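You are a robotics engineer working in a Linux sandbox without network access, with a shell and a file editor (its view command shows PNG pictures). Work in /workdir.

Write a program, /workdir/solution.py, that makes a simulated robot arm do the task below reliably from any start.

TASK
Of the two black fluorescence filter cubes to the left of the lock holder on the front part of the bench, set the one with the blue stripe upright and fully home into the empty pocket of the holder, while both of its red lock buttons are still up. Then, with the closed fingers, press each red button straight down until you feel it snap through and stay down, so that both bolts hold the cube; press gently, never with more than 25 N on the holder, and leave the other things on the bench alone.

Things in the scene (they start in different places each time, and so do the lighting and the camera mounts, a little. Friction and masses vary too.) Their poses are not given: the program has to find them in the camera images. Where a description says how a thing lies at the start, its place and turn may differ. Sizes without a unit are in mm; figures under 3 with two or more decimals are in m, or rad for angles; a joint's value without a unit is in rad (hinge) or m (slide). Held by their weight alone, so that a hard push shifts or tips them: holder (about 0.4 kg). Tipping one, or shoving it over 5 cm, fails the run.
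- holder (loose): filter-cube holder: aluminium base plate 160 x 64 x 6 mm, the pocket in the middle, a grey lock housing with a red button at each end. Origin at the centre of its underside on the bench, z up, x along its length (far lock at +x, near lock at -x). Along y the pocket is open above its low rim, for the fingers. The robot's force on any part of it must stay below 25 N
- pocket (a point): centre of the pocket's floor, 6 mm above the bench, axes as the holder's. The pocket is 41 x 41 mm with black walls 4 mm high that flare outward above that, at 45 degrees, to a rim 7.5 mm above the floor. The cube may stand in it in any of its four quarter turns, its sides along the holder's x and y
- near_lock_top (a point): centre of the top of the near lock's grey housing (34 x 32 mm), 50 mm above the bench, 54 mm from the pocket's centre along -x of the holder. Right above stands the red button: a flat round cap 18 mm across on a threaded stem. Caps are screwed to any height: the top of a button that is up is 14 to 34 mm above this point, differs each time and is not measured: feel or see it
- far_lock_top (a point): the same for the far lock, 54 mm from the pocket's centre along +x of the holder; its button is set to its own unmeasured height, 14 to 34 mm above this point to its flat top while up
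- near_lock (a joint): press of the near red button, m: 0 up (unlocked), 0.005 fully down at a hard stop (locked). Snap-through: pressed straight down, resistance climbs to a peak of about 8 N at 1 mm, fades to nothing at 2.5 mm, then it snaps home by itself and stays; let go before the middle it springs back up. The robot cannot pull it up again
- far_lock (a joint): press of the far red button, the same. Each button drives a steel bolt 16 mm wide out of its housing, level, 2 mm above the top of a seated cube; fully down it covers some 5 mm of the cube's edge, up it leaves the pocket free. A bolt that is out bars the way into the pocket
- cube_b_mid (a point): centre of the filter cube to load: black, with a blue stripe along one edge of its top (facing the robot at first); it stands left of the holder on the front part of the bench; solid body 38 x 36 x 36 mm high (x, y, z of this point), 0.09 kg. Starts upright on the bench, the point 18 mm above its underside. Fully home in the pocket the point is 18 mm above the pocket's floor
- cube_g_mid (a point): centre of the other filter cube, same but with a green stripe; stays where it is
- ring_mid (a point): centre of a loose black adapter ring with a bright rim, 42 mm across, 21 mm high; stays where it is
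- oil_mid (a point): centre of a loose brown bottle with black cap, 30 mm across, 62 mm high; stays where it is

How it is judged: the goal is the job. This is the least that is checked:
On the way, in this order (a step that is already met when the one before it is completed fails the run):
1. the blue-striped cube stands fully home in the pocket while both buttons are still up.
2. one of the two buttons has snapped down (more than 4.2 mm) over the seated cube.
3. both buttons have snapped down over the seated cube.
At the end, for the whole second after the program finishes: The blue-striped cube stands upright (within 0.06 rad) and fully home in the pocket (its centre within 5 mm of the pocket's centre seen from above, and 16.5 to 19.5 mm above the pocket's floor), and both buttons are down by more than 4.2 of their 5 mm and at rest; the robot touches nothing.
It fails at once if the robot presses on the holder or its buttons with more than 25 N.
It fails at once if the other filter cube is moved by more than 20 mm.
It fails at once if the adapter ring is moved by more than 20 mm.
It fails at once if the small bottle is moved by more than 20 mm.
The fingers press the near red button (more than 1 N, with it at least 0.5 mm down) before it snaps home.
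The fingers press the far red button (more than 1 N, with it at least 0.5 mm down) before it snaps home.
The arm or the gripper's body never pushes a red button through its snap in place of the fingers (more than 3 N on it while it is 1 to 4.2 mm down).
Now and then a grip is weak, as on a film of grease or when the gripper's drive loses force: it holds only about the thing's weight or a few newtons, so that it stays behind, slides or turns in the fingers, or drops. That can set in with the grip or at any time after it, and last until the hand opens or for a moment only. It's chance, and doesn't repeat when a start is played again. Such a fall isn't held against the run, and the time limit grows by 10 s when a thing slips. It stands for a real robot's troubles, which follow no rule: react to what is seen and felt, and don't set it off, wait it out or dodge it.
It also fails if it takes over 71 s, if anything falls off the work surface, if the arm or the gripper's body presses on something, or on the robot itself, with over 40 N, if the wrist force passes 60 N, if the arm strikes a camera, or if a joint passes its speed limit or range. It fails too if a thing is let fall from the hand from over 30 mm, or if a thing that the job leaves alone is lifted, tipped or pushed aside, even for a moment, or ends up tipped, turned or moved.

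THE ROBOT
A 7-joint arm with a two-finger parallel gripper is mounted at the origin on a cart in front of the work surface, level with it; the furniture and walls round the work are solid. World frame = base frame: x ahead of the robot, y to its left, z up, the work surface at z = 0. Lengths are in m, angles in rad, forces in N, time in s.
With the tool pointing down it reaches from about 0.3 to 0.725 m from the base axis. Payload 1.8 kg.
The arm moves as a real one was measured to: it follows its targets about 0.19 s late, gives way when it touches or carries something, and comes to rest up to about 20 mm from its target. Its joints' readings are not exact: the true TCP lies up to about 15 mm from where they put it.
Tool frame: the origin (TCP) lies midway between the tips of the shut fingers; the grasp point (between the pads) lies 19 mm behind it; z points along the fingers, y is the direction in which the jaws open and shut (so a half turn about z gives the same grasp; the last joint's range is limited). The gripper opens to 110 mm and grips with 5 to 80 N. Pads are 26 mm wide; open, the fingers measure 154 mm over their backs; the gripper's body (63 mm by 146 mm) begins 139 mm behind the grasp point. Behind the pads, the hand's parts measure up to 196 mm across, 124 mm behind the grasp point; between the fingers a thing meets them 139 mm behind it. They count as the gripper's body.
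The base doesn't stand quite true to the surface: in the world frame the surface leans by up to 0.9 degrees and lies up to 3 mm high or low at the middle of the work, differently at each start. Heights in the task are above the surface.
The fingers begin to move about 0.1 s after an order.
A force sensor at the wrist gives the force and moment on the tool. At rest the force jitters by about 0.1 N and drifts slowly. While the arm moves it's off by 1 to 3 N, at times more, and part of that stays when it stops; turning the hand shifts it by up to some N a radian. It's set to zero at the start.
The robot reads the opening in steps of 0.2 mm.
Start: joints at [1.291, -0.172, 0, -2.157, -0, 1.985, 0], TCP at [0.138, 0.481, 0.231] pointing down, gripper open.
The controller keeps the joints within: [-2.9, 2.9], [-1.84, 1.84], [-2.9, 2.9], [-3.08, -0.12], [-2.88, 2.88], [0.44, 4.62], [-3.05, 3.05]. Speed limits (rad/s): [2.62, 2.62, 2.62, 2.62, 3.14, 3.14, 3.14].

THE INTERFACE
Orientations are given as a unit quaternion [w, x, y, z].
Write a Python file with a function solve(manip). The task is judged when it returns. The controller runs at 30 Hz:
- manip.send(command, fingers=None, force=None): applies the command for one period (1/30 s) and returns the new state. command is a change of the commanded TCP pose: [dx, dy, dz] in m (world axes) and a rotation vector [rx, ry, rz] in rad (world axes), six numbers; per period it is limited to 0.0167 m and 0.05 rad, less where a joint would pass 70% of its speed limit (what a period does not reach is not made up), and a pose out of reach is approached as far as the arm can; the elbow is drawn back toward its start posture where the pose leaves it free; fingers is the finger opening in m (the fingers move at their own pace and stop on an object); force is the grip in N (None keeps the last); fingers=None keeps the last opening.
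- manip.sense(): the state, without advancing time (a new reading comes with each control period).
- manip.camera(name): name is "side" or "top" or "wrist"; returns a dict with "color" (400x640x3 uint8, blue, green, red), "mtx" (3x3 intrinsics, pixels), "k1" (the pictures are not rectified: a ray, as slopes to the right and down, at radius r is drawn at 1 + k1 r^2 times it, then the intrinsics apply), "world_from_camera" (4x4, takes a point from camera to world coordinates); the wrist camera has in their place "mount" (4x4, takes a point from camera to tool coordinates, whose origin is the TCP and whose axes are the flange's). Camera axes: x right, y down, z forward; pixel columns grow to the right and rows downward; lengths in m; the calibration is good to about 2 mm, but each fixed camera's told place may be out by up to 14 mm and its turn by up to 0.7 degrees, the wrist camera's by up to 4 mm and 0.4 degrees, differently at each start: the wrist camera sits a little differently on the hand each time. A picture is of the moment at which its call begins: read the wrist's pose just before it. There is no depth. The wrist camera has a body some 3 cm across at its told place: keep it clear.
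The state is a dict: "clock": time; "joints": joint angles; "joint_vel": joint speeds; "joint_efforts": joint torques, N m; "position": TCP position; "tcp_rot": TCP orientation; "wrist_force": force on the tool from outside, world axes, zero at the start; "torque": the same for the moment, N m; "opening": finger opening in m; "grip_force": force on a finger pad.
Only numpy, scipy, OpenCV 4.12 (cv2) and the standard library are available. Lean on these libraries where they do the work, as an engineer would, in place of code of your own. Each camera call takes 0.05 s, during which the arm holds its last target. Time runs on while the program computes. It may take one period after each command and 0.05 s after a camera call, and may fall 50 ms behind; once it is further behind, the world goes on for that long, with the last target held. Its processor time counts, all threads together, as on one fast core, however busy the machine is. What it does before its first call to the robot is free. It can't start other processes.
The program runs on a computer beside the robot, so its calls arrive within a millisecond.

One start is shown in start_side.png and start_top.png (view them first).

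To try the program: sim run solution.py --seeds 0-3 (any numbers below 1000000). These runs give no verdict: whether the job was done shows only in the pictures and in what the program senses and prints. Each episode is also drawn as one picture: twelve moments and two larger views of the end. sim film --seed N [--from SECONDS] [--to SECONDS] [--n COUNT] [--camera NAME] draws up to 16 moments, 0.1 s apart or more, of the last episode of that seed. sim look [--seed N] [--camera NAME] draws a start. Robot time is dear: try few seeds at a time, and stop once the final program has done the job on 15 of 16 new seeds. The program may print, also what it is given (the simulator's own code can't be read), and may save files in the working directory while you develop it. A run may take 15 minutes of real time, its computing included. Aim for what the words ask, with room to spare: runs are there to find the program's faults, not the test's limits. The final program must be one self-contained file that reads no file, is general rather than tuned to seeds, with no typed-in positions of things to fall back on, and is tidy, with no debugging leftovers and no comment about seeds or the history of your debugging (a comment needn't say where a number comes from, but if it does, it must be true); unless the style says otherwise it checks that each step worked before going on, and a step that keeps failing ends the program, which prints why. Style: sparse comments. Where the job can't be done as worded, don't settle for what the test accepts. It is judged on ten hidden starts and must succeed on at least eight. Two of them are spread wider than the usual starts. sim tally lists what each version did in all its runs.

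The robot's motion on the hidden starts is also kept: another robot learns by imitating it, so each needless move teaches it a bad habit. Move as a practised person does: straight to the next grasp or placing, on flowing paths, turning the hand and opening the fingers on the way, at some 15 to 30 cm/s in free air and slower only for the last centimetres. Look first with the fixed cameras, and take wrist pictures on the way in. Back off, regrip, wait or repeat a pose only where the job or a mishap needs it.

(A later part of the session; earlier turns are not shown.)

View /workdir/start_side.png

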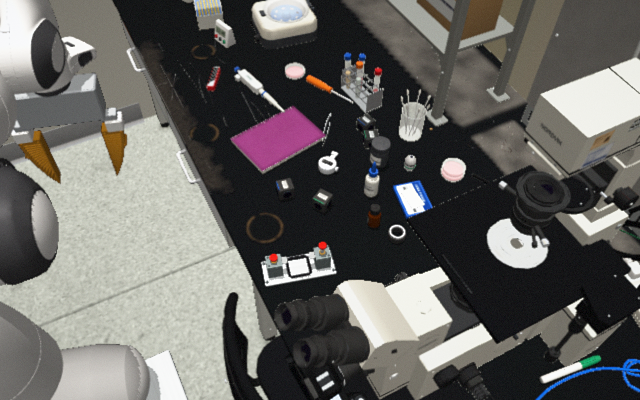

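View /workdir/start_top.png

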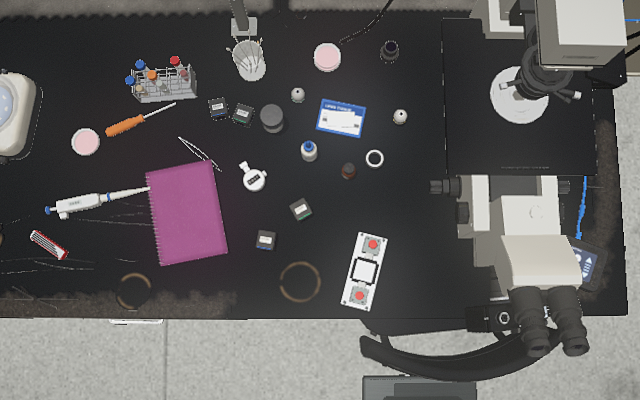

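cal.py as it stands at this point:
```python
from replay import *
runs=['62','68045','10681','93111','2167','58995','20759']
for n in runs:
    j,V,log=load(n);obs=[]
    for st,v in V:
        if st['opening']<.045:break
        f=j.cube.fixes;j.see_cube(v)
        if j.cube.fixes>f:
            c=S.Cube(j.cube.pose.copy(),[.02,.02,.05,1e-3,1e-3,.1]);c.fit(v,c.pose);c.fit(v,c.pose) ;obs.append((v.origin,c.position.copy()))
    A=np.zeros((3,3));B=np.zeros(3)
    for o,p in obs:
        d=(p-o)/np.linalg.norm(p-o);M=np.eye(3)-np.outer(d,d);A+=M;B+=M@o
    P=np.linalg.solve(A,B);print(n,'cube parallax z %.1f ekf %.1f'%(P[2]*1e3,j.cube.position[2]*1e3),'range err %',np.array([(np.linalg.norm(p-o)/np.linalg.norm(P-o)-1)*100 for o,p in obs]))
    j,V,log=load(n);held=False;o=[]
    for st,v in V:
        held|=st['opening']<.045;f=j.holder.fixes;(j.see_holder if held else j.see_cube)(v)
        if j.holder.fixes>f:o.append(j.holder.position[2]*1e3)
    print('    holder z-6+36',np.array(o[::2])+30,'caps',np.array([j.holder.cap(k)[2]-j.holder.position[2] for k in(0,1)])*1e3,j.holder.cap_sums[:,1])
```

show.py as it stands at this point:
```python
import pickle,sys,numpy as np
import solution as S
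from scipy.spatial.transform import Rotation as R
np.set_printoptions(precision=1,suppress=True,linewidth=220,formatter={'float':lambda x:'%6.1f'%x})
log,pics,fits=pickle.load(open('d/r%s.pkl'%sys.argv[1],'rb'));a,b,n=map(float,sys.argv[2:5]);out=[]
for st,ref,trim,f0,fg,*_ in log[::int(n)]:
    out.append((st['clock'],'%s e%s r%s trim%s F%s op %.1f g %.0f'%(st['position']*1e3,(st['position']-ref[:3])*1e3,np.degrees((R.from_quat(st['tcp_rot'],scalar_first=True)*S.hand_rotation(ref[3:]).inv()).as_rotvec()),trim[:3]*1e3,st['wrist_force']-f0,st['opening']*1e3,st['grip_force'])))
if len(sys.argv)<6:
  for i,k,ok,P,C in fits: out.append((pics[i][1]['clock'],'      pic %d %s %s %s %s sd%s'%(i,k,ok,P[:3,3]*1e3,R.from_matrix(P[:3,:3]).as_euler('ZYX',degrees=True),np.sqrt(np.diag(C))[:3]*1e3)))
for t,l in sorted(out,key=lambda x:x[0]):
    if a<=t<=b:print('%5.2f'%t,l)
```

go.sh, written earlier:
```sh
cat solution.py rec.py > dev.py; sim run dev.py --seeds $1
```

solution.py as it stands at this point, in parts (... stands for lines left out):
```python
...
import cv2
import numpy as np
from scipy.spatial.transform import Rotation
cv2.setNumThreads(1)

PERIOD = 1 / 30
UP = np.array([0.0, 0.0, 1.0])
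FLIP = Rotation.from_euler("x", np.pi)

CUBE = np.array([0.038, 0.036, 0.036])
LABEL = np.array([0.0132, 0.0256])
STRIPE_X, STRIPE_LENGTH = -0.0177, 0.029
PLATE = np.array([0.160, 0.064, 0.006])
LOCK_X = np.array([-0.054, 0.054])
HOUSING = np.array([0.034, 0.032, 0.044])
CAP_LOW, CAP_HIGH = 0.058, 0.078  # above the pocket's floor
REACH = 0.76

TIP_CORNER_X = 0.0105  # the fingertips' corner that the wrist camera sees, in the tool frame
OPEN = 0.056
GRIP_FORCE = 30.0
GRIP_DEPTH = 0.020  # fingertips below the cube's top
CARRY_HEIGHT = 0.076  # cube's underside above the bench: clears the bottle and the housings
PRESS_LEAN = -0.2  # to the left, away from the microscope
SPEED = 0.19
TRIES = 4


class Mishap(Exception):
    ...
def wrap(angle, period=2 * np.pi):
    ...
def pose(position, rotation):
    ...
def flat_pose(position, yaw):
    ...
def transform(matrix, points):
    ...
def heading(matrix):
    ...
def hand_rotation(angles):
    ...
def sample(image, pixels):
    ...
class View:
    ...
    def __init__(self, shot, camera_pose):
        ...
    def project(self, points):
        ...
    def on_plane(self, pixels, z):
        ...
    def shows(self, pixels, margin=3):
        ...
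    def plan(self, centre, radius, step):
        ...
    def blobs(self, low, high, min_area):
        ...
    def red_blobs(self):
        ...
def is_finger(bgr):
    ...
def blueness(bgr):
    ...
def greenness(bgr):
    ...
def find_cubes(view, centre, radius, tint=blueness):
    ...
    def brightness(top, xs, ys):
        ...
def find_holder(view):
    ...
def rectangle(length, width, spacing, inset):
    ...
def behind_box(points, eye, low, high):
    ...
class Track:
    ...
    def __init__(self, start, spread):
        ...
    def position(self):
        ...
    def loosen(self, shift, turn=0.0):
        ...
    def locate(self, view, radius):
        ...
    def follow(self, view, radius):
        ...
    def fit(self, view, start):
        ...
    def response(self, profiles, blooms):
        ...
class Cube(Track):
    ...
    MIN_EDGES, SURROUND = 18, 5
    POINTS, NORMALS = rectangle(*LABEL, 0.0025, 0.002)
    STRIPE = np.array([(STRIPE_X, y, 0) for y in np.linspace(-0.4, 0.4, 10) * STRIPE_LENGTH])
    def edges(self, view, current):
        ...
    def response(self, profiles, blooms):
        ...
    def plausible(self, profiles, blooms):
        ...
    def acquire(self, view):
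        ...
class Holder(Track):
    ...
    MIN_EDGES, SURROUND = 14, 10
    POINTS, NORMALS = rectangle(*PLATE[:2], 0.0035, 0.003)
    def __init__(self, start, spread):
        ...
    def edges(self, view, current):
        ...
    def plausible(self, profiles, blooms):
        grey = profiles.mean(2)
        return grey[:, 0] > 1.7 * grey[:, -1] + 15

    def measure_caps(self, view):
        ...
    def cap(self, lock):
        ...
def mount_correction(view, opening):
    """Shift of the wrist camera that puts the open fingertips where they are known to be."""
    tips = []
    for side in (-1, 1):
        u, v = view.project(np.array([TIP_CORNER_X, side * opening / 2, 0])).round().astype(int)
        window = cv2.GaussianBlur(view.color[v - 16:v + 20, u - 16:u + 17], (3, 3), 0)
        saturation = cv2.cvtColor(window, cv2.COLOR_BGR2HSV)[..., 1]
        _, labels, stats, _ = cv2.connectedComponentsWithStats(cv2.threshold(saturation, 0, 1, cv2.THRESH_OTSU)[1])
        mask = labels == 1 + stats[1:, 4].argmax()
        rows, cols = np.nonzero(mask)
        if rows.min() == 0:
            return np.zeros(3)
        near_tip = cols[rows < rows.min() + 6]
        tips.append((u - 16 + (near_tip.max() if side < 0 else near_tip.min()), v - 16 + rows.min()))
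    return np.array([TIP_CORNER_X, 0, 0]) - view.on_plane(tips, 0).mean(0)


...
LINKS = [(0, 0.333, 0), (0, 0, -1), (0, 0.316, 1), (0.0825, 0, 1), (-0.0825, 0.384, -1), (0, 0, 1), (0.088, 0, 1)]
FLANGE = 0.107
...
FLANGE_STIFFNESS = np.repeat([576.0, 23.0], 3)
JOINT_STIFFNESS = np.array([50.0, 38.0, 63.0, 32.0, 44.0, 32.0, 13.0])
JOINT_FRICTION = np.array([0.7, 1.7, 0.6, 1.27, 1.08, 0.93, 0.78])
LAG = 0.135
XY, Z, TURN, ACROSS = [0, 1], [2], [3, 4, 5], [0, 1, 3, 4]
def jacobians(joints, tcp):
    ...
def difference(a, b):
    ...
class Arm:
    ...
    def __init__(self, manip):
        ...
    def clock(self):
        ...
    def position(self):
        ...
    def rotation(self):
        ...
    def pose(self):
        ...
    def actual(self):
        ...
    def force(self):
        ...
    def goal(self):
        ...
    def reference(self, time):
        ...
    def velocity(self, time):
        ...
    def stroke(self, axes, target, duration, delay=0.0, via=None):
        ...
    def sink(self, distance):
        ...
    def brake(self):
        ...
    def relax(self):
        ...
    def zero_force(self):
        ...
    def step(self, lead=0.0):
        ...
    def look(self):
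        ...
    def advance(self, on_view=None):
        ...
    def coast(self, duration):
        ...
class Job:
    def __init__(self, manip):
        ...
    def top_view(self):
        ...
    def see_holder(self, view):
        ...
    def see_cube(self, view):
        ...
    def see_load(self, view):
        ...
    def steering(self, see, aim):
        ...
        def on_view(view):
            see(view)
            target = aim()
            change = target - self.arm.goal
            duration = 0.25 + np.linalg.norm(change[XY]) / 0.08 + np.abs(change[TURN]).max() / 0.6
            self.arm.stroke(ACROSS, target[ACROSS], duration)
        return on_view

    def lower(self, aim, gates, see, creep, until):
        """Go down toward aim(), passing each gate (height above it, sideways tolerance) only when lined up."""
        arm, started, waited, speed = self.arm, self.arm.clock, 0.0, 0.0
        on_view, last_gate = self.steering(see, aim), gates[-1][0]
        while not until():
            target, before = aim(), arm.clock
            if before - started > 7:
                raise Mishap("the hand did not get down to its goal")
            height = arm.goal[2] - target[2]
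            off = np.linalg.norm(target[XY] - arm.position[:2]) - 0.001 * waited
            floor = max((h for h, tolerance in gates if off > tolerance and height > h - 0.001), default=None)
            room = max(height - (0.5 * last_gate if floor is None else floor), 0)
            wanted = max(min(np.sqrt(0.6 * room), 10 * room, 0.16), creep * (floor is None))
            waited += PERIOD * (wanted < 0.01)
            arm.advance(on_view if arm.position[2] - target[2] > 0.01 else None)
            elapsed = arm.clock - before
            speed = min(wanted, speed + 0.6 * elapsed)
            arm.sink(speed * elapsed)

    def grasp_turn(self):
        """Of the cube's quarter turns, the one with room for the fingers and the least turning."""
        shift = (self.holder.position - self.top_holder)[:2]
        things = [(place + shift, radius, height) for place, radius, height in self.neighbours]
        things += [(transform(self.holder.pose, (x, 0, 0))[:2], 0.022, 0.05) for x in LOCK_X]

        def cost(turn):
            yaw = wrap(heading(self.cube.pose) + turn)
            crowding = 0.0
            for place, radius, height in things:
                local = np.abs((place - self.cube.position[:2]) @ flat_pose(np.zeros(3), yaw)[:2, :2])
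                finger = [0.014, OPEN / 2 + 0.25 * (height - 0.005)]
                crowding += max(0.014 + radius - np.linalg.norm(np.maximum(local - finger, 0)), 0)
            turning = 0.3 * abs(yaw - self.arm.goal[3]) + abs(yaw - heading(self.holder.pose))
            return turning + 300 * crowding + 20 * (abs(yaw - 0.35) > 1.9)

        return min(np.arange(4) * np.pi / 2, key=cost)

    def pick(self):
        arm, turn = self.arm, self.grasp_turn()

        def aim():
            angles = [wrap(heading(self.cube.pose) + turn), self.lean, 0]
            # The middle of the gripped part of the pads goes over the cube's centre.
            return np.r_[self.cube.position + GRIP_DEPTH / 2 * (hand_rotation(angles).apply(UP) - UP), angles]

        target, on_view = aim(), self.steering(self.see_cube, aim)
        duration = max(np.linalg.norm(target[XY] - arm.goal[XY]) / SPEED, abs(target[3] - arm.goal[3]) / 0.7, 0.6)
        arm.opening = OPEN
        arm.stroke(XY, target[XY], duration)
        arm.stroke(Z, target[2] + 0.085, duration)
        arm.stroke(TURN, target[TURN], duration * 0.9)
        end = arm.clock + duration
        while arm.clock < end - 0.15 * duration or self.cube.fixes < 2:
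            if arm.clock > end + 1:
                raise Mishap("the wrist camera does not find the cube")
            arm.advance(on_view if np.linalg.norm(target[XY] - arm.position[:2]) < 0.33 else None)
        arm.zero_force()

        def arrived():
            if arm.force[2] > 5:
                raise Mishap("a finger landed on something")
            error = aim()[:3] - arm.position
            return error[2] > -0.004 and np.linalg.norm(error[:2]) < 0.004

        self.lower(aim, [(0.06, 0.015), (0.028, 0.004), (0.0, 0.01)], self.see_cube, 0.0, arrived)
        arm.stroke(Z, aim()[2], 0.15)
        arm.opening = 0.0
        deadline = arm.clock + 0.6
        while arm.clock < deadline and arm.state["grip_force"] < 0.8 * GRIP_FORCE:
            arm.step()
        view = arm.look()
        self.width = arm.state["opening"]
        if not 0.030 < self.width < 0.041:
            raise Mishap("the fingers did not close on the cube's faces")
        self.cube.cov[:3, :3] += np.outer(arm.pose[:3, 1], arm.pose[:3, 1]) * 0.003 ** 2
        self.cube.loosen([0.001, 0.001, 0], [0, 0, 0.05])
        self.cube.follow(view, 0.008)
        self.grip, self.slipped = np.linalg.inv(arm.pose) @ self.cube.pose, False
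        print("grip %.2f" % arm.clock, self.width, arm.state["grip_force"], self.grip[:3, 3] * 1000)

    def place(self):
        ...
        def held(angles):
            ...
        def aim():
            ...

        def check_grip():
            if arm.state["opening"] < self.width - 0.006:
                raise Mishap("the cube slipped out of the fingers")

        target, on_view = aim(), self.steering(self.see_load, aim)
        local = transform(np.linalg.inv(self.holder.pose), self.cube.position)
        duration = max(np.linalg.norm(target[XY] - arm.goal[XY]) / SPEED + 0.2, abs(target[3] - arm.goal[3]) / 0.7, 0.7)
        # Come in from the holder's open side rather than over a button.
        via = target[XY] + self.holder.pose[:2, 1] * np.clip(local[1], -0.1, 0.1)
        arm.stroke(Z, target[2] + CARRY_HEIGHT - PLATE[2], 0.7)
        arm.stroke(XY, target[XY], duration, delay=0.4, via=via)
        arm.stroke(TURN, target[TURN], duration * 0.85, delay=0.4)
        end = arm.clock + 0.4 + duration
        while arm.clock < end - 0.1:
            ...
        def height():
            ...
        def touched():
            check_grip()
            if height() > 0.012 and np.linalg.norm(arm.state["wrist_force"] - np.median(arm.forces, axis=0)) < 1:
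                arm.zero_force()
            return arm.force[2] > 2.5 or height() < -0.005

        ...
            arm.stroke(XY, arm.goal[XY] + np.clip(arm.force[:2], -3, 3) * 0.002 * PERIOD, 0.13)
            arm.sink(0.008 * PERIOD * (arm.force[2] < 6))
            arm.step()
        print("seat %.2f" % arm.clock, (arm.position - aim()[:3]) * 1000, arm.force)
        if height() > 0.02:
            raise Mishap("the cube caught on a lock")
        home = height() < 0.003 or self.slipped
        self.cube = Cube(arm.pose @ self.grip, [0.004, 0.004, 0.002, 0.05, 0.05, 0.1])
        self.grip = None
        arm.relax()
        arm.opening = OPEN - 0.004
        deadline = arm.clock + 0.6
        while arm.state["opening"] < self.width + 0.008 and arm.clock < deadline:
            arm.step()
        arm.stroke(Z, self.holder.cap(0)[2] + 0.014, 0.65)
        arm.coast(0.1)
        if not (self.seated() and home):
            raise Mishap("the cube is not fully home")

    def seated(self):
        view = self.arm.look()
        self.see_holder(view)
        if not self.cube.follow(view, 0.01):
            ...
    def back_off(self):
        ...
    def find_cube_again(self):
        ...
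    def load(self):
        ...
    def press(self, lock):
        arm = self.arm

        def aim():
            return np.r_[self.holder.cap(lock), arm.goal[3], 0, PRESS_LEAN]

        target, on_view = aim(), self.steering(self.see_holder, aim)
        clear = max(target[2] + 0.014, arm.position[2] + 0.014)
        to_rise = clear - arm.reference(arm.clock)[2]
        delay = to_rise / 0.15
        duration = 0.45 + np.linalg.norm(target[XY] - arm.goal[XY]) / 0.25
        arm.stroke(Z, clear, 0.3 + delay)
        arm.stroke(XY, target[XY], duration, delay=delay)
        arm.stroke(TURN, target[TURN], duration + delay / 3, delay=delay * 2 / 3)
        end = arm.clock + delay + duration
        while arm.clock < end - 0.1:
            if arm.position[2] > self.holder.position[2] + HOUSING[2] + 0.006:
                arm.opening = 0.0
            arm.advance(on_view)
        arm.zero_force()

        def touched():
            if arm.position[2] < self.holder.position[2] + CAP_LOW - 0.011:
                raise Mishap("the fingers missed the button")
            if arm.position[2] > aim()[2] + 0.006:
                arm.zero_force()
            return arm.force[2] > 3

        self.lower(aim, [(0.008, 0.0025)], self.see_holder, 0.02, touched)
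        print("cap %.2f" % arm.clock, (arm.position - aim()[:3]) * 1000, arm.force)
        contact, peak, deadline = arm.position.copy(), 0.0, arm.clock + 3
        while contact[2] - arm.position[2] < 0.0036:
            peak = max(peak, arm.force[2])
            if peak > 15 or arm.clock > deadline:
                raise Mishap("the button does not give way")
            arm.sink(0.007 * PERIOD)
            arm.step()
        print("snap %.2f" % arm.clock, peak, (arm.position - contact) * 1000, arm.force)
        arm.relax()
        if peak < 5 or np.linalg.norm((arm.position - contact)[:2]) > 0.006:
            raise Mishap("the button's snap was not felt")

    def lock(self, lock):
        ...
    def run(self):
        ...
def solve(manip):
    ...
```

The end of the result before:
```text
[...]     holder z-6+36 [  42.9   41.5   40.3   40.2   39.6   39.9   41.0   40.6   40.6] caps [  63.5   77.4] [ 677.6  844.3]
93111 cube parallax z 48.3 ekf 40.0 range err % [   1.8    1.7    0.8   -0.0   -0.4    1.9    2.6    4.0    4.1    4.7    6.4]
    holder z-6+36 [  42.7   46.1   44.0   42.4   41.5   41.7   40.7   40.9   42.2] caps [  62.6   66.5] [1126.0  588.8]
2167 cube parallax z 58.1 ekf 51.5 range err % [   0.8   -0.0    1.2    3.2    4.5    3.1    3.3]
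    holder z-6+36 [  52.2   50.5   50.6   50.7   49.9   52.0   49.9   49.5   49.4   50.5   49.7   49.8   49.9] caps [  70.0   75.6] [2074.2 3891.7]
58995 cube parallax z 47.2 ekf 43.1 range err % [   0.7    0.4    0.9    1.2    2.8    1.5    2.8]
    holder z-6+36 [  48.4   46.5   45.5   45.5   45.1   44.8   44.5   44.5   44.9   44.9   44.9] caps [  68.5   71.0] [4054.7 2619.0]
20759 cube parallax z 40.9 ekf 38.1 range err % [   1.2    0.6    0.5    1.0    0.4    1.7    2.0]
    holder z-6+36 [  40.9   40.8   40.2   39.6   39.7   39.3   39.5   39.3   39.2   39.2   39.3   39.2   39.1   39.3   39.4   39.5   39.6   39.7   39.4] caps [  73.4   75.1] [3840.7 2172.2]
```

```bash
cd /workdir; python3 - <<'E'
exec(open('ed.py').read())
rp("LABEL = np.array([0.0132, 0.0256])","LABEL = np.array([0.013, 0.025])")
rp("-0.0177, 0.029","-0.0175, 0.029")
rp("    return np.array([TIP_CORNER_X, 0, 0]) - view.on_plane(tips, 0).mean(0)","""    seen = view.on_plane(tips, 0)
    print("sep", np.ptp(seen[:, 1]) * 1000, (np.ptp(seen[:, 1]) / opening - 1) * 220)
    return np.array([TIP_CORNER_X, 0, 0]) - seen.mean(0)""")
save()
E
python3 cal.py | awk '!s[$0]++'; python3 show.py 2167 2.7 4.2 1 x;  python3 show.py 2167 9 15 9 | cut -c1-140
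```

```text
sep 112.33314516453295 3.8036290679313334
62 cube parallax z 47.7 ekf 45.9 range err % [  -1.9   -1.0   -0.5    0.1    0.7    1.2    1.4]
    holder z-6+36 [  52.5   51.8   51.3   49.0   47.8   47.3   47.1   47.0   46.8   46.6   46.6   46.7   46.6   46.6   46.6   46.4   46.5   46.5   46.5   46.7   46.7   46.6   46.6   46.6   46.6   46.6   46.7] caps [  64.0   73.9] [12802.6 1196.1]
sep 112.28693812624024 3.7115698378328466
68045 cube parallax z 46.6 ekf 46.7 range err % [  -0.6   -0.6   -0.4   -0.2   -0.4   -0.1    0.5]
    holder z-6+36 [  46.1   45.0   44.3   44.0   44.2   43.5   43.3   43.3   43.4   43.2   43.3   43.5] caps [  63.5   67.2] [5435.3 3881.8]
sep 111.62206062717058 2.3869207597761832
10681 cube parallax z 52.3 ekf 47.0 range err % [   0.8    0.5    0.8    1.2    2.5    2.6    3.0]
    holder z-6+36 [  43.9   42.1   40.4   40.3   39.6   39.9   41.0   40.6   40.6] caps [  63.5   77.3] [ 678.2  847.9]
sep 111.53967850231824 2.2227891627726892
93111 cube parallax z 48.3 ekf 42.7 range err % [   0.3    0.2   -0.6   -1.7   -1.5    0.6    1.7    2.6    2.6    3.3    4.9]
    holder z-6+36 [  44.1   46.7   44.6   42.6   41.5   41.7   40.6   40.9   42.2] caps [  62.2   66.5] [1135.3  591.4]
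sep 113.97790821492423 7.080524227372016
2167 cube parallax z 58.1 ekf 54.4 range err % [  -0.6   -1.3   -0.3    1.8    3.1    1.8    2.0]
    holder z-6+36 [  53.6   52.0   51.9   51.7   51.2   52.4   49.9   49.6   49.4   50.5   49.7   49.8   49.9] caps [  70.0   75.5] [1836.9 3386.4]
sep 113.081497388697 5.294586552862959
58995 cube parallax z 47.2 ekf 46.3 range err % [  -0.7   -1.1   -0.6   -0.2    1.3   -0.0    1.2]
    holder z-6+36 [  48.8   46.6   45.6   45.6   45.1   44.8   44.5   44.5   44.9   44.9   44.9] caps [  68.5   71.0] [4058.4 2619.7]
sep 111.15915058029283 1.4646555790808247
20759 cube parallax z 40.9 ekf 41.3 range err % [  -0.1   -0.8   -0.9   -0.4   -1.0    0.1    0.5]
    holder z-6+36 [  41.5   41.1   40.3   39.7   39.7   39.3   39.5   39.3   39.2   39.2   39.3   39.2   39.1   39.3   39.4   39.5   39.6   39.7   39.4] caps [  73.4   75.2] [3842.0 2172.5]
 2.70 [ 518.6  382.2   54.8] e[   1.4   -0.4   -0.1] r[   0.1   -0.2   -0.4] trim[   3.2   -0.2    1.0] F[   1.0   -0.3    0.4] op 56.1 g 0
 2.78 [ 517.2  380.8   41.9] e[   0.1   -1.8   -1.9] r[  -0.1    0.1   -0.5] trim[   3.1   -0.1    1.2] F[   0.9   -0.4   -1.1] op 56.1 g 0
 2.82 [ 516.5  380.6   38.0] e[  -0.6   -2.0   -2.8] r[  -0.1    0.3   -0.4] trim[   3.1   -0.0    1.2] F[   0.7   -0.1   -1.2] op 56.1 g 0
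 2.85 [ 516.0  380.6   35.2] e[  -1.1   -2.0   -3.3] r[  -0.2    0.4   -0.4] trim[   3.2    0.0    1.3] F[   0.4   -0.6   -1.1] op 56.1 g 0
 2.88 [ 516.2  381.2   33.3] e[  -0.9   -1.5   -3.4] r[  -0.1    0.3   -0.3] trim[   3.2    0.1    1.4] F[   0.4   -0.4   -0.7] op 56.1 g 0
 2.92 [ 516.7  381.8   32.1] e[  -0.2   -0.8   -3.2] r[  -0.0    0.2   -0.2] trim[   3.2    0.2    1.5] F[   0.8   -0.2   -0.3] op 56.1 g 0
 2.95 [ 517.2  382.2   31.4] e[   0.4   -0.4   -3.1] r[   0.1    0.0   -0.3] trim[   3.2    0.2    1.7] F[   0.7   -0.3   -0.5] op 56.1 g 0
 2.98 [ 517.4  382.2   31.0] e[   0.8   -0.5   -2.9] r[   0.1   -0.0   -0.3] trim[   3.2    0.2    1.8] F[   0.6   -0.1   -0.3] op 51.3 g 0
 3.02 [ 517.3  382.1   30.9] e[   1.0   -0.5   -2.7] r[   0.1   -0.0   -0.4] trim[   3.2    0.2    1.9] F[   0.3   -0.6   -0.3] op 41.8 g 0
 3.05 [ 517.3  382.1   30.9] e[   1.1   -0.5   -2.2] r[   0.1   -0.0   -0.4] trim[   3.2    0.2    1.9] F[   0.4   -0.3    0.7] op 33.9 g 30
 3.08 [ 517.3  382.1   31.0] e[   1.2   -0.5   -1.6] r[   0.1   -0.0   -0.4] trim[   3.1    0.2    2.0] F[   0.5   -0.1    0.7] op 33.9 g 30
 3.17 [ 517.4  382.2   31.0] e[   1.2   -0.5   -1.2] r[   0.1   -0.0   -0.4] trim[   3.0    0.3    2.1] F[   0.6   -0.2    0.3] op 33.9 g 30
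 3.20 [ 517.4  382.1   31.0] e[   1.2   -0.5   -1.2] r[   0.1   -0.0   -0.4] trim[   3.0    0.3    2.2] F[   0.5   -0.2    0.3] op 33.9 g 30
 3.23 [ 517.4  382.2   31.1] e[   1.2   -0.4   -1.2] r[   0.1   -0.0   -0.4] trim[   2.9    0.3    2.2] F[   0.5   -0.1   -0.6] op 34.4 g 12
 3.27 [ 517.3  382.1   31.4] e[   1.2   -0.5   -1.7] r[   0.1    0.0   -0.4] trim[   2.9    0.3    2.2] F[   0.6   -0.2   -0.9] op 35.3 g 6
 3.30 [ 517.2  382.1   32.2] e[   1.1   -0.5   -2.5] r[   0.1    0.1   -0.4] trim[   2.9    0.3    2.3] F[   0.4   -0.2   -1.0] op 35.4 g 5
 3.33 [ 517.1  382.1   33.6] e[   1.0   -0.6   -3.5] r[   0.1    0.1   -0.3] trim[   2.8    0.4    2.4] F[   0.2   -0.5   -1.5] op 35.4 g 5
 3.37 [ 517.1  382.1   35.6] e[   0.9   -0.6   -4.6] r[   0.1    0.1   -0.4] trim[   2.8    0.4    2.5] F[   0.4   -0.5   -1.6] op 35.3 g 5
 3.40 [ 517.0  382.1   38.5] e[   0.9   -0.6   -5.5] r[   0.1    0.2   -0.3] trim[   2.8    0.4    2.7] F[   0.2   -0.3   -1.2] op 35.1 g 5
 3.48 [ 516.9  382.1   49.1] e[   0.7   -0.5   -6.6] r[   0.0    0.2   -0.3] trim[   2.7    0.5    3.2] F[   0.4    0.9   -1.5] op 27.9 g 1
 3.52 [ 516.9  382.5   54.8] e[   0.6   -0.1   -7.5] r[   0.0    0.1   -0.4] trim[   2.7    0.5    3.5] F[   0.5   -0.2   -0.5] op 13.8 g 0
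 3.55 [ 517.0  382.8   60.9] e[   0.7    0.2   -6.1] r[   0.1    0.1   -0.3] trim[   2.7    0.5    3.7] F[   0.1    0.2   -0.2] op 6.9 g 0
 3.58 [ 517.0  382.9   67.2] e[   0.9    0.3   -5.0] r[   0.1    0.0   -0.3] trim[   2.6    0.5    3.9] F[   0.1    0.5    0.1] op 3.4 g 0
 3.62 [ 517.1  382.8   73.7] e[   1.0    0.2   -4.0] r[   0.1   -0.0   -0.3] trim[   2.6    0.5    4.1] F[  -0.1   -0.6    0.1] op 8.3 g 0
 3.65 [ 517.2  382.8   80.1] e[   1.2    0.1   -3.2] r[   0.1   -0.1   -0.3] trim[   2.6    0.5    4.2] F[   0.3   -0.4    0.2] op 17.5 g 0
 3.68 [ 517.4  382.8   86.5] e[   1.5    0.1   -2.6] r[   0.1   -0.1   -0.3] trim[   2.5    0.4    4.4] F[  -0.1   -0.5    0.3] op 29.4 g 0
 3.72 [ 517.7  383.0   92.7] e[   1.9    0.4   -2.2] r[   0.1   -0.2   -0.3] trim[   2.5    0.4    4.4] F[   0.3   -0.1    0.5] op 41.6 g 0
 3.75 [ 518.1  383.4   98.4] e[   2.3    0.8   -1.8] r[   0.1   -0.2   -0.3] trim[   2.4    0.4    4.5] F[   0.2   -0.5    0.7] op 48.8 g 0
 3.78 [ 518.3  384.0  103.6] e[   2.6    1.4   -1.4] r[   0.1   -0.3   -0.3] trim[   2.3    0.4    4.6] F[   0.6   -0.4    0.9] op 52.5 g 0
 3.82 [ 518.3  384.4  108.1] e[   2.6    1.8   -0.8] r[   0.2   -0.3   -0.2] trim[   2.3    0.4    4.6] F[   0.4   -0.3    1.0] op 54.2 g 0
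 3.85 [ 518.0  384.6  111.8] e[   2.3    2.0   -0.0] r[   0.2   -0.3   -0.2] trim[   2.2    0.3    4.6] F[   0.4    0.5    1.7] op 55.2 g 0
 3.88 [ 517.4  384.5  114.8] e[   1.8    1.9    1.2] r[   0.2   -0.2   -0.2] trim[   2.1    0.2    4.6] F[   0.6    0.3    1.0] op 55.6 g 0
 3.92 [ 516.9  384.2  117.2] e[   1.2    1.5    2.0] r[   0.1   -0.2   -0.2] trim[   2.0    0.2    4.6] F[  -0.2   -0.2    1.0] op 55.7 g 0
 3.95 [ 516.5  383.8  119.0] e[   0.9    1.2    2.5] r[   0.1   -0.2   -0.2] trim[   2.0    0.1    4.5] F[  -0.3   -0.4    0.9] op 55.9 g 0
 3.98 [ 516.5  383.7  120.3] e[   0.8    1.0    2.7] r[   0.1   -0.2   -0.2] trim[   2.0    0.1    4.5] F[   0.0   -0.5    0.8] op 55.9 g 0
 4.07 [ 516.7  383.4  120.7] e[   1.1    0.8    2.2] r[   0.1   -0.2   -0.2] trim[   1.9   -0.0    4.3] F[   0.4    0.0   -0.1] op 56.1 g 0
 4.10 [ 516.8  383.1  120.3] e[   1.1    0.5    1.8] r[   0.1   -0.2   -0.2] trim[   1.8   -0.0    4.2] F[   0.6   -0.2   -0.0] op 56.1 g 0
 4.13 [ 516.8  382.8  120.0] e[   1.1    0.2    1.5] r[   0.1   -0.2   -0.2] trim[   1.8   -0.0    4.1] F[   0.7    0.4   -0.3] op 56.1 g 0
 4.17 [ 516.6  382.5  119.7] e[   0.9   -0.0    1.2] r[  -0.0   -0.1   -0.1] trim[   1.8   -0.1    4.1] F[   0.2   -0.1    0.1] op 56.1 g 0
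 4.20 [ 516.5  382.2  119.3] e[   0.8    0.0    0.8] r[  -0.1   -0.1   -0.0] trim[   1.7   -0.1    4.0] F[   0.8   -0.0   -0.3] op 56.1 g 0
 9.13 [ 646.8  155.3   36.5] e[   0.8    0.3    0.2] r[   0.1   -0.1    0.0] trim[   1.9   -0.7    4.6] F[  -0.8   -0.1    1.9] op 33.5 g 30
 9.40       pic 26 Holder True [ 641.9  156.7   19.2] [ -17.5   -1.7    0.1] sd[   0.3    0.1    0.7]
 9.40       pic 26 Cube True [ 642.1  157.1   53.2] [ -17.1    0.6    0.1] sd[   0.1    0.1    1.3]
 9.48 [ 645.4  155.6   38.1] e[  -0.6    0.5   -0.8] r[   0.1    0.1   -0.1] trim[   1.8   -0.8    4.5] F[  -0.2    0.3   -1.0] op 51.9 g 0
 9.72       pic 27 Holder True [ 642.3  156.5   19.4] [ -17.5   -1.7    0.2] sd[   0.2    0.1    0.6]
 9.83 [ 647.1  154.5   85.4] e[   1.1   -0.6   -2.3] r[  -0.1    0.6   -0.3] trim[   1.6   -0.8    5.7] F[  -0.2    0.3    0.2] op 51.9 g 0
10.03       pic 28 Holder True [ 642.6  154.8   19.7] [ -17.5   -1.7    0.2] sd[   0.4    0.2    0.7]
10.18 [ 627.9  155.9  109.3] e[  -3.1   -3.8    4.6] r[  -0.2   -0.3   -0.1] trim[   2.4   -0.2    5.3] F[   0.6   -0.7    0.9] op 0.5 g 0
10.35       pic 29 Holder True [ 644.4  151.9   20.5] [ -17.6   -1.7    0.2] sd[   0.4    0.3    2.2]
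10.53 [ 596.2  170.6  105.1] e[   4.0    0.4    0.5] r[   0.0   -1.2    0.1] trim[   2.6    0.4    4.4] F[   0.3    0.8   -0.4] op 0.5 g 0
10.67       pic 30 Holder True [ 645.2  150.8   20.5] [ -17.6   -1.9    0.1] sd[   0.3    0.3    1.4]
10.88 [ 593.6  168.0  102.0] e[   2.7   -0.4    1.4] r[  -0.1   -0.3   -0.1] trim[   1.7    0.2    4.4] F[   0.3   -0.4    0.7] op 0.5 g 0
11.18 [ 592.9  167.8   93.9] e[   1.5    0.1    0.8] r[  -0.1   -0.1    0.0] trim[   1.3    0.3    3.9] F[  -0.1   -0.3    0.0] op 0.5 g 0
11.48 [ 592.3  167.6   88.6] e[   0.9   -0.1    1.4] r[  -0.1   -0.0    0.1] trim[   1.0    0.4    3.8] F[  -0.3    0.2    0.4] op 0.5 g 0
11.78 [ 592.2  167.8   84.5] e[   0.9    0.1    3.4] r[  -0.1   -0.0    0.1] trim[   0.9    0.4    3.6] F[  -0.9   -0.1    4.3] op 0.5 g 2
12.08 [ 592.3  167.8   83.5] e[   0.9    0.1    6.7] r[  -0.0   -0.1    0.1] trim[   0.9    0.4    3.6] F[  -1.4   -0.1    6.9] op 0.5 g 3
12.38 [ 592.3  167.9   82.7] e[   0.9    0.2    8.0] r[   0.0   -0.1    0.2] trim[   0.9    0.4    3.6] F[  -1.4   -0.0    7.3] op 0.5 g 4
12.52       pic 31 Holder True [ 645.4  150.9   19.9] [ -17.6   -1.9    0.1] sd[   0.3    0.3    1.1]
12.73 [ 592.1  168.3   83.2] e[  -0.2    0.3   -1.1] r[   0.0    0.1   -0.0] trim[   0.8    0.4    3.6] F[  -0.8   -0.2   -0.7] op 0.5 g 0
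12.83       pic 32 Holder True [ 645.8  150.8   19.8] [ -17.6   -2.0    0.0] sd[   0.2    0.2    0.9]
13.08 [ 611.5  160.7  112.5] e[  -3.1   -0.4    2.9] r[   0.0   -0.1    0.0] trim[   0.5    0.2    4.2] F[  -1.7    0.3    0.9] op 0.5 g 0
13.15       pic 33 Holder True [ 647.2  149.7   19.9] [ -17.7   -2.0    0.0] sd[   0.2    0.2    0.9]
13.43 [ 669.9  139.6  109.0] e[  -5.3   -1.4   -0.9] r[  -0.1    0.1    0.0] trim[   2.0    0.5    2.6] F[   0.6   -0.1   -1.2] op 0.5 g 0
13.47       pic 34 Holder True [ 647.4  149.8   19.9] [ -17.7   -2.0    0.0] sd[   0.6    0.3    0.9]
13.78 [ 699.1  132.7  107.0] e[   2.8   -1.4   -2.4] r[  -0.2   -0.1   -0.1] trim[   2.5    0.9    3.0] F[  -1.0    0.3   -0.9] op 0.5 g 0
13.78       pic 35 Holder True [ 647.3  149.8   19.9] [ -17.7   -2.0    0.0] sd[   0.7    0.3    0.9]
14.13 [ 697.6  132.6  100.1] e[   1.3   -1.5    0.5] r[  -0.2    0.0    0.0] trim[   1.7    1.4    2.8] F[  -0.2   -0.3   -0.4] op 0.5 g 0
14.43 [ 697.2  133.0   94.6] e[   0.9   -1.1    1.4] r[  -0.1    0.1    0.2] trim[   1.4    1.8    2.4] F[  -0.1   -0.2    0.2] op 0.5 g 0
14.73 [ 697.6  133.1   90.5] e[   1.3   -1.0    3.3] r[  -0.1    0.0    0.2] trim[   1.3    2.0    2.3] F[  -0.8   -0.2    3.6] op 0.5 g 2
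```

```bash
cd /workdir; python3 - <<'E'
exec(open('ed.py').read())
rp("LABEL = np.array([0.013, 0.025])","LABEL = np.array([0.013, 0.0252])")
rp("-0.0175, 0.029","-0.0176, 0.029")
between('    print("sep"',"\n\n\n# ----","""    scale = (opening + TIP_BLUR) / np.ptp(seen[:, 1])
    shift = np.array([TIP_CORNER_X, 0, 0]) - view.origin - scale * (seen.mean(0) - view.origin)
    return np.clip(shift, -0.007, 0.007)""")
rp("OPEN = 0.056","TIP_BLUR = 0.0016  # how much wider apart the tips look than they are\nOPEN = 0.056")
rp("GRIP_DEPTH = 0.020","GRIP_DEPTH = 0.019")
rp("> 1.7 * grey[:, -1] + 15","> 1.4 * grey[:, -1] + 15")
rp("turning = 0.3 *","turning = 0.45 *")
between("    def lower(self","    def grasp_turn",'''    def lower(self, aim, gates, see, until, creep=0.0, slow_zone=0.0):
        """Go down toward aim(), passing each gate (height above it, sideways tolerance) only when lined up."""
        arm, started, waited, speed = self.arm, self.arm.clock, 0.0, 0.0
        on_view = self.steering(see, aim)
        while not until():
            target, before = aim(), arm.clock
            if before - started > 7:
                raise Mishap("the hand did not get down to its goal")
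            height = arm.goal[2] - target[2]
            off = np.linalg.norm(target[XY] - arm.position[:2]) - 0.001 * waited
            floor = max((h for h, tolerance in gates if off > tolerance and height > h - 0.001), default=None)
            room = max(height - (slow_zone if floor is None else floor), 0)
            wanted = max(min(np.sqrt(0.5 * room), 10 * room, 0.15), creep * (floor is None))
            waited += PERIOD * (wanted < 0.01)
            if arm.position[2] - target[2] > 0.01:
                arm.advance(on_view)
            else:
                arm.step()
            elapsed = arm.clock - before
            speed = min(wanted, speed + 0.6 * elapsed)
            arm.sink(speed * elapsed)

''')
rp("[(0.06, 0.015), (0.028, 0.004), (0.0, 0.01)], self.see_cube, 0.0, arrived)","[(0.06, 0.015), (0.028, 0.004)], self.see_cube, arrived)")
rp("""        duration = max(np.linalg.norm(target[XY] - arm.goal[XY]) / SPEED + 0.2, abs(target[3] - arm.goal[3]) / 0.7, 0.7)
""","""        distance = np.linalg.norm(target[XY] - arm.goal[XY])
        duration = max(distance / SPEED + 0.2, 3.3 * distance ** 0.5, abs(target[3] - arm.goal[3]) / 0.7, 0.4)
""")
between("            if height() > 0.012 and np.linalg","        self.cube = Cube(arm.pose @ self.grip, [0.004",'''            if height() > 0.012 and np.linalg.norm(arm.force) < 1.5:
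                arm.zero_force()
            return arm.force[2] > 2.5 or height() < -0.005

        arm.zero_force()
        self.lower(aim, [(0.05, 0.003), (0.012, 0.0012)], self.see_load, touched, 0.014, 0.014 if self.slipped else 0.006)
        print("touch %.2f" % arm.clock, (arm.position - aim()[:3]) * 1000, arm.force)
        deadline = arm.clock + 1.5
        while arm.clock < deadline and height() > -0.005 and (arm.force[2] < 4.5 or height() > 0.0025):
            # On the pocket's flare, give way to the side it pushes to.
            arm.stroke(XY, arm.goal[XY] + np.clip(arm.force[:2], -3, 3) * 0.001 * PERIOD, 0.13)
            arm.sink(0.007 * PERIOD * (arm.force[2] < 5.5) * (arm.position[2] - arm.goal[2] < 0.006))
            arm.step()
            check_grip()
        print("seat %.2f" % arm.clock, (arm.position - aim()[:3]) * 1000, arm.force)
        if height() > (0.012 if self.slipped else 0.005):
            self.slipped = True
            raise Mishap("the cube stopped short of the pocket's floor")
''')
rp("if not (self.seated() and home):","if not self.seated():")
rp("""            if arm.position[2] > aim()[2] + 0.006:
""","""            if arm.position[2] > aim()[2] + 0.007 and np.linalg.norm(arm.force) < 1.5:
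""")
rp("self.see_holder, 0.02, touched)","self.see_holder, touched, 0.02, 0.004)")
save()
E
sh go.sh 100-107 | tee /tmp/o | grep -v drawn
```

```text
seed 100: ran (14.2 s)
  peaks (forces smoothed over 0.04 s; joint_speed as a share of its limit): {'wrist_N': 12.39, 'joint_speed': 0.2}
  printed:
    mount [-0.2  1.3  2.1] lean -0.00 cube [452.1 322.1  36. ] holder [468.9 157.    6. ]
    grip 2.98 0.033884000000000004 29.999418515510428 [ -1.7   0.2 -18.3]
    touch 6.77 [ 0.4  0.2 -0.3] [-0.1 -0.   2.6]
    seat 6.87 [ 0.5  0.3 -0.3] [-0.6 -0.4  5.1]
    seated [ 0.7  0.5 34.6] [-0.8  1.4  0.1]
    cap 8.92 [-0.5  0.7  2.4] [-0.3 -0.2  3.2]
    snap 9.68 7.455543108165876 [ 0.1  0.5 -5. ] [-0.5 -0.3  4.4]
    cap 11.63 [ 1.2 -0.8 -2.5] [-0.2 -0.3  4.1]
    snap 12.20 7.313604213731443 [ 0.1  0.4 -4.7] [-0.2 -0.1  3.7]
    The cube is seated and both buttons have snapped down.
    /workdir/d/r46785.pkl
seed 101: ran (14.55 s)
  peaks (forces smoothed over 0.04 s; joint_speed as a share of its limit): {'wrist_N': 12.32, 'joint_speed': 0.45}
  printed:
    mount [-0.6  0.6  2. ] lean -0.38 cube [528.7 360.3  36. ] holder [655.1 120.3   6.1]
    grip 3.28 0.033884000000000004 29.999280995750155 [  4.2  -0.  -19.1]
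    touch 6.75 [ 0.2 -0.1  1.4] [-1.1  0.   4.5]
    seat 7.08 [0.8 0.  1.3] [-2.1 -0.1  4.9]
    seated [ 1.6 -0.3 35.5] [ 0.   0.3 -0.1]
    cap 9.30 [2.  1.  0.6] [1.7 0.4 3.3]
    snap 10.10 7.477461320869432 [-0.   0.1 -4.4] [2.9 0.3 1.5]
    cap 11.92 [ 1.5 -0.8  0.6] [-0.9 -0.   3.2]
    snap 12.55 7.433333060034434 [ 0.1  0.2 -5.3] [-0.7  0.3  5.6]
    The cube is seated and both buttons have snapped down.
    /workdir/d/r4030.pkl
seed 102: ran (14.63 s)
  peaks (forces smoothed over 0.04 s; joint_speed as a share of its limit): {'wrist_N': 13.47, 'joint_speed': 0.29}
  printed:
    mount [-4.3  1.3 -2.2] lean -0.00 cube [605.  302.9  36. ] holder [501.9  98.    6.1]
    grip 3.68 0.033884000000000004 29.997768119469583 [ -0.8   0.4 -19.1]
    touch 7.37 [ 0.4 -0.2  1.1] [-0.3 -0.   3.6]
    seat 7.53 [ 0.6 -0.2  1. ] [-1.2 -0.   5.9]
    seated [ 0.4 -0.3 35. ] [-0.  -1.1 -0.5]
    cap 9.55 [-0.5  0.2  1.6] [-0.8  0.4  3.3]
    snap 10.15 7.65660475026894 [ 0.   0.4 -3.7] [0.1 0.4 0.3]
    cap 12.20 [ 0.7  0.6 -1.5] [-0.7 -0.5  3.8]
    snap 12.63 7.579346902975409 [-0.1  0.2 -4.8] [-0.6 -0.1  3.6]
    The cube is seated and both buttons have snapped down.
    /workdir/d/r25330.pkl
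seed 103: ran (13.78 s)
  peaks (forces smoothed over 0.04 s; joint_speed as a share of its limit): {'wrist_N': 12.49, 'joint_speed': 0.27}
  printed:
    mount [-0.9 -0.9  1.9] lean -0.06 cube [504.3 325.   36. ] holder [527.  201.6   6. ]
    grip 3.22 0.034056 29.994744342757258 [ -0.6   0.  -19.1]
    touch 6.38 [ 0.1  0.1 -1.3] [-1.  -1.3  3.6]
    seat 6.48 [ 0.2  0.2 -1.4] [-1.3 -0.7  4.6]
    seated [ 0.1 -0.  33. ] [-0.2  0.  -0.3]
    cap 8.53 [-0.4  0.2  2. ] [-1.1  0.2  3.6]
    snap 9.20 7.890892504432317 [-0.   0.6 -4.5] [-0.1  0.2  1. ]
    cap 10.95 [0.3 0.5 2.3] [-0.2  0.7  4.2]
    snap 11.78 7.864000634768958 [ 0.2  0.1 -5.1] [-0.9  0.2  7. ]
    The cube is seated and both buttons have snapped down.
    /workdir/d/r84085.pkl
seed 104: ran (14.18 s)
  peaks (forces smoothed over 0.04 s; joint_speed as a share of its limit): {'wrist_N': 12.52, 'joint_speed': 0.34}
  printed:
    mount [-0.4  1.7  0.4] lean -0.15 cube [413.2 332.   36. ] holder [553.1 193.4   6. ]
    grip 2.93 0.033884000000000004 30.01052199600963 [ -1.    0.  -18.9]
    touch 6.32 [ 0.4  0.3 -1. ] [-1.3  0.6  4.1]
    seat 6.52 [ 0.6  0.5 -1.2] [-1.5  0.   5.4]
    seated [ 1.   0.1 34.2] [-0.  -0.9 -0. ]
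    cap 8.80 [-0.   0.9 -1.2] [-1.   0.   3.6]
    snap 9.43 7.818771749534458 [ 0.1  0.2 -4.5] [-0.2  0.4  1.7]
    cap 11.55 [ 0.8 -1.  -3.3] [-0.8  0.2  3.7]
    snap 12.18 7.427053757234578 [ 0.3  0.3 -5.4] [-1.4 -0.2 10.1]
    The cube is seated and both buttons have snapped down.
    /workdir/d/r68030.pkl
seed 105: ran (14.6 s)
  peaks (forces smoothed over 0.04 s; joint_speed as a share of its limit): {'wrist_N': 13.21, 'joint_speed': 0.3}
  printed:
    mount [-2.6 -2.  -0.1] lean -0.23 cube [553.5 413.2  36. ] holder [575.9 253.    6. ]
    grip 3.35 0.033884000000000004 29.998475506408795 [  0.3   0.5 -18.9]
    touch 7.13 [ 0.5 -0.  -0.4] [-2.  -0.3  6.9]
    seat 7.13 [ 0.5 -0.  -0.4] [-2.  -0.3  6.9]
    seated [ 1.9  0.3 35.8] [ 0.4  1.5 -0.1]
    cap 9.48 [-0.2  1.1 -0.4] [-0.8  0.4  3.3]
    snap 9.95 7.554016343677271 [-0.1  0.1 -4.4] [-0.2 -0.1  0.9]
    cap 12.13 [ 0.7 -0.4 -4. ] [-0.6 -0.1  3.2]
    snap 12.60 7.384610441119603 [ 0.1  0.4 -5. ] [-0.9 -0.2  4.8]
    The cube is seated and both buttons have snapped down.
    /workdir/d/r41662.pkl
seed 106: ran (17.97 s)
  peaks (forces smoothed over 0.04 s; joint_speed as a share of its limit): {'wrist_N': 9.51, 'joint_speed': 0.3}
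  printed:
    mount [-2.7  1.3  1.4] lean -0.17 cube [460.  426.9  36. ] holder [559.9 240.    6. ]
    grip 2.82 0.035948 29.99454169133969 [  0.4   0.4 -17.5]
    moved 3.1333 True [-0.1 -0.3 -9.1] [-31.   -0.6   0.7]
    At 3.2 s: the cube slipped out of the fingers.
    grip 6.72 0.035604000000000004 30.001744170094753 [  0.8   0.5 -18.1]
    touch 10.17 [ 0.3  0.3 -0.6] [-0.3 -0.3  3.2]
    seat 10.30 [ 0.3  0.5 -0.6] [-1.5 -0.8  4.8]
    seated [ 1.7 -0.2 36. ] [-90.    0.   -0.3]
    cap 12.65 [-0.2  0.8 -1.6] [-0.6 -0.1  3.2]
    snap 13.25 7.669331878656273 [ 0.2  0.  -4.7] [-0.1  0.4  3.1]
    cap 15.47 [ 1.2 -1.1 -4.4] [-1.  -0.1  3.4]
    snap 15.97 7.64325341260697 [ 0.1  0.2 -4.4] [-0.4 -0.2  2.3]
    The cube is seated and both buttons have snapped down.
    /workdir/d/r61814.pkl
seed 107: ran (14.12 s)
  peaks (forces smoothed over 0.04 s; joint_speed as a share of its limit): {'wrist_N': 12.87, 'joint_speed': 0.29}
  printed:
    mount [-2.9  0.6 -1.8] lean -0.04 cube [505.7 385.9  36. ] holder [521.9 173.2   6. ]
    grip 3.05 0.033884000000000004 30.00215481966734 [ -1.4   0.4 -18.9]
    touch 6.52 [ 0.1  0.4 -0.2] [-1.3  0.6  6.6]
    seat 6.52 [ 0.1  0.4 -0.2] [-1.3  0.6  6.6]
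    seated [ 0.5  0.3 33.7] [ 0.  -2.2 -0.1]
    cap 8.70 [-0.3  0.2  0.2] [-0.1  0.9  3.9]
    snap 9.47 7.666139876125317 [-0.1  0.6 -4.3] [0.3 0.2 1.2]
    cap 11.42 [ 0.7  0.1 -3.7] [-1.1  0.   3.4]
    snap 12.12 7.340910180191226 [ 0.   0.2 -4.8] [-1.5 -0.1  3.2]
    The cube is seated and both buttons have snapped down.
    /workdir/d/r47183.pkl
8 run
```

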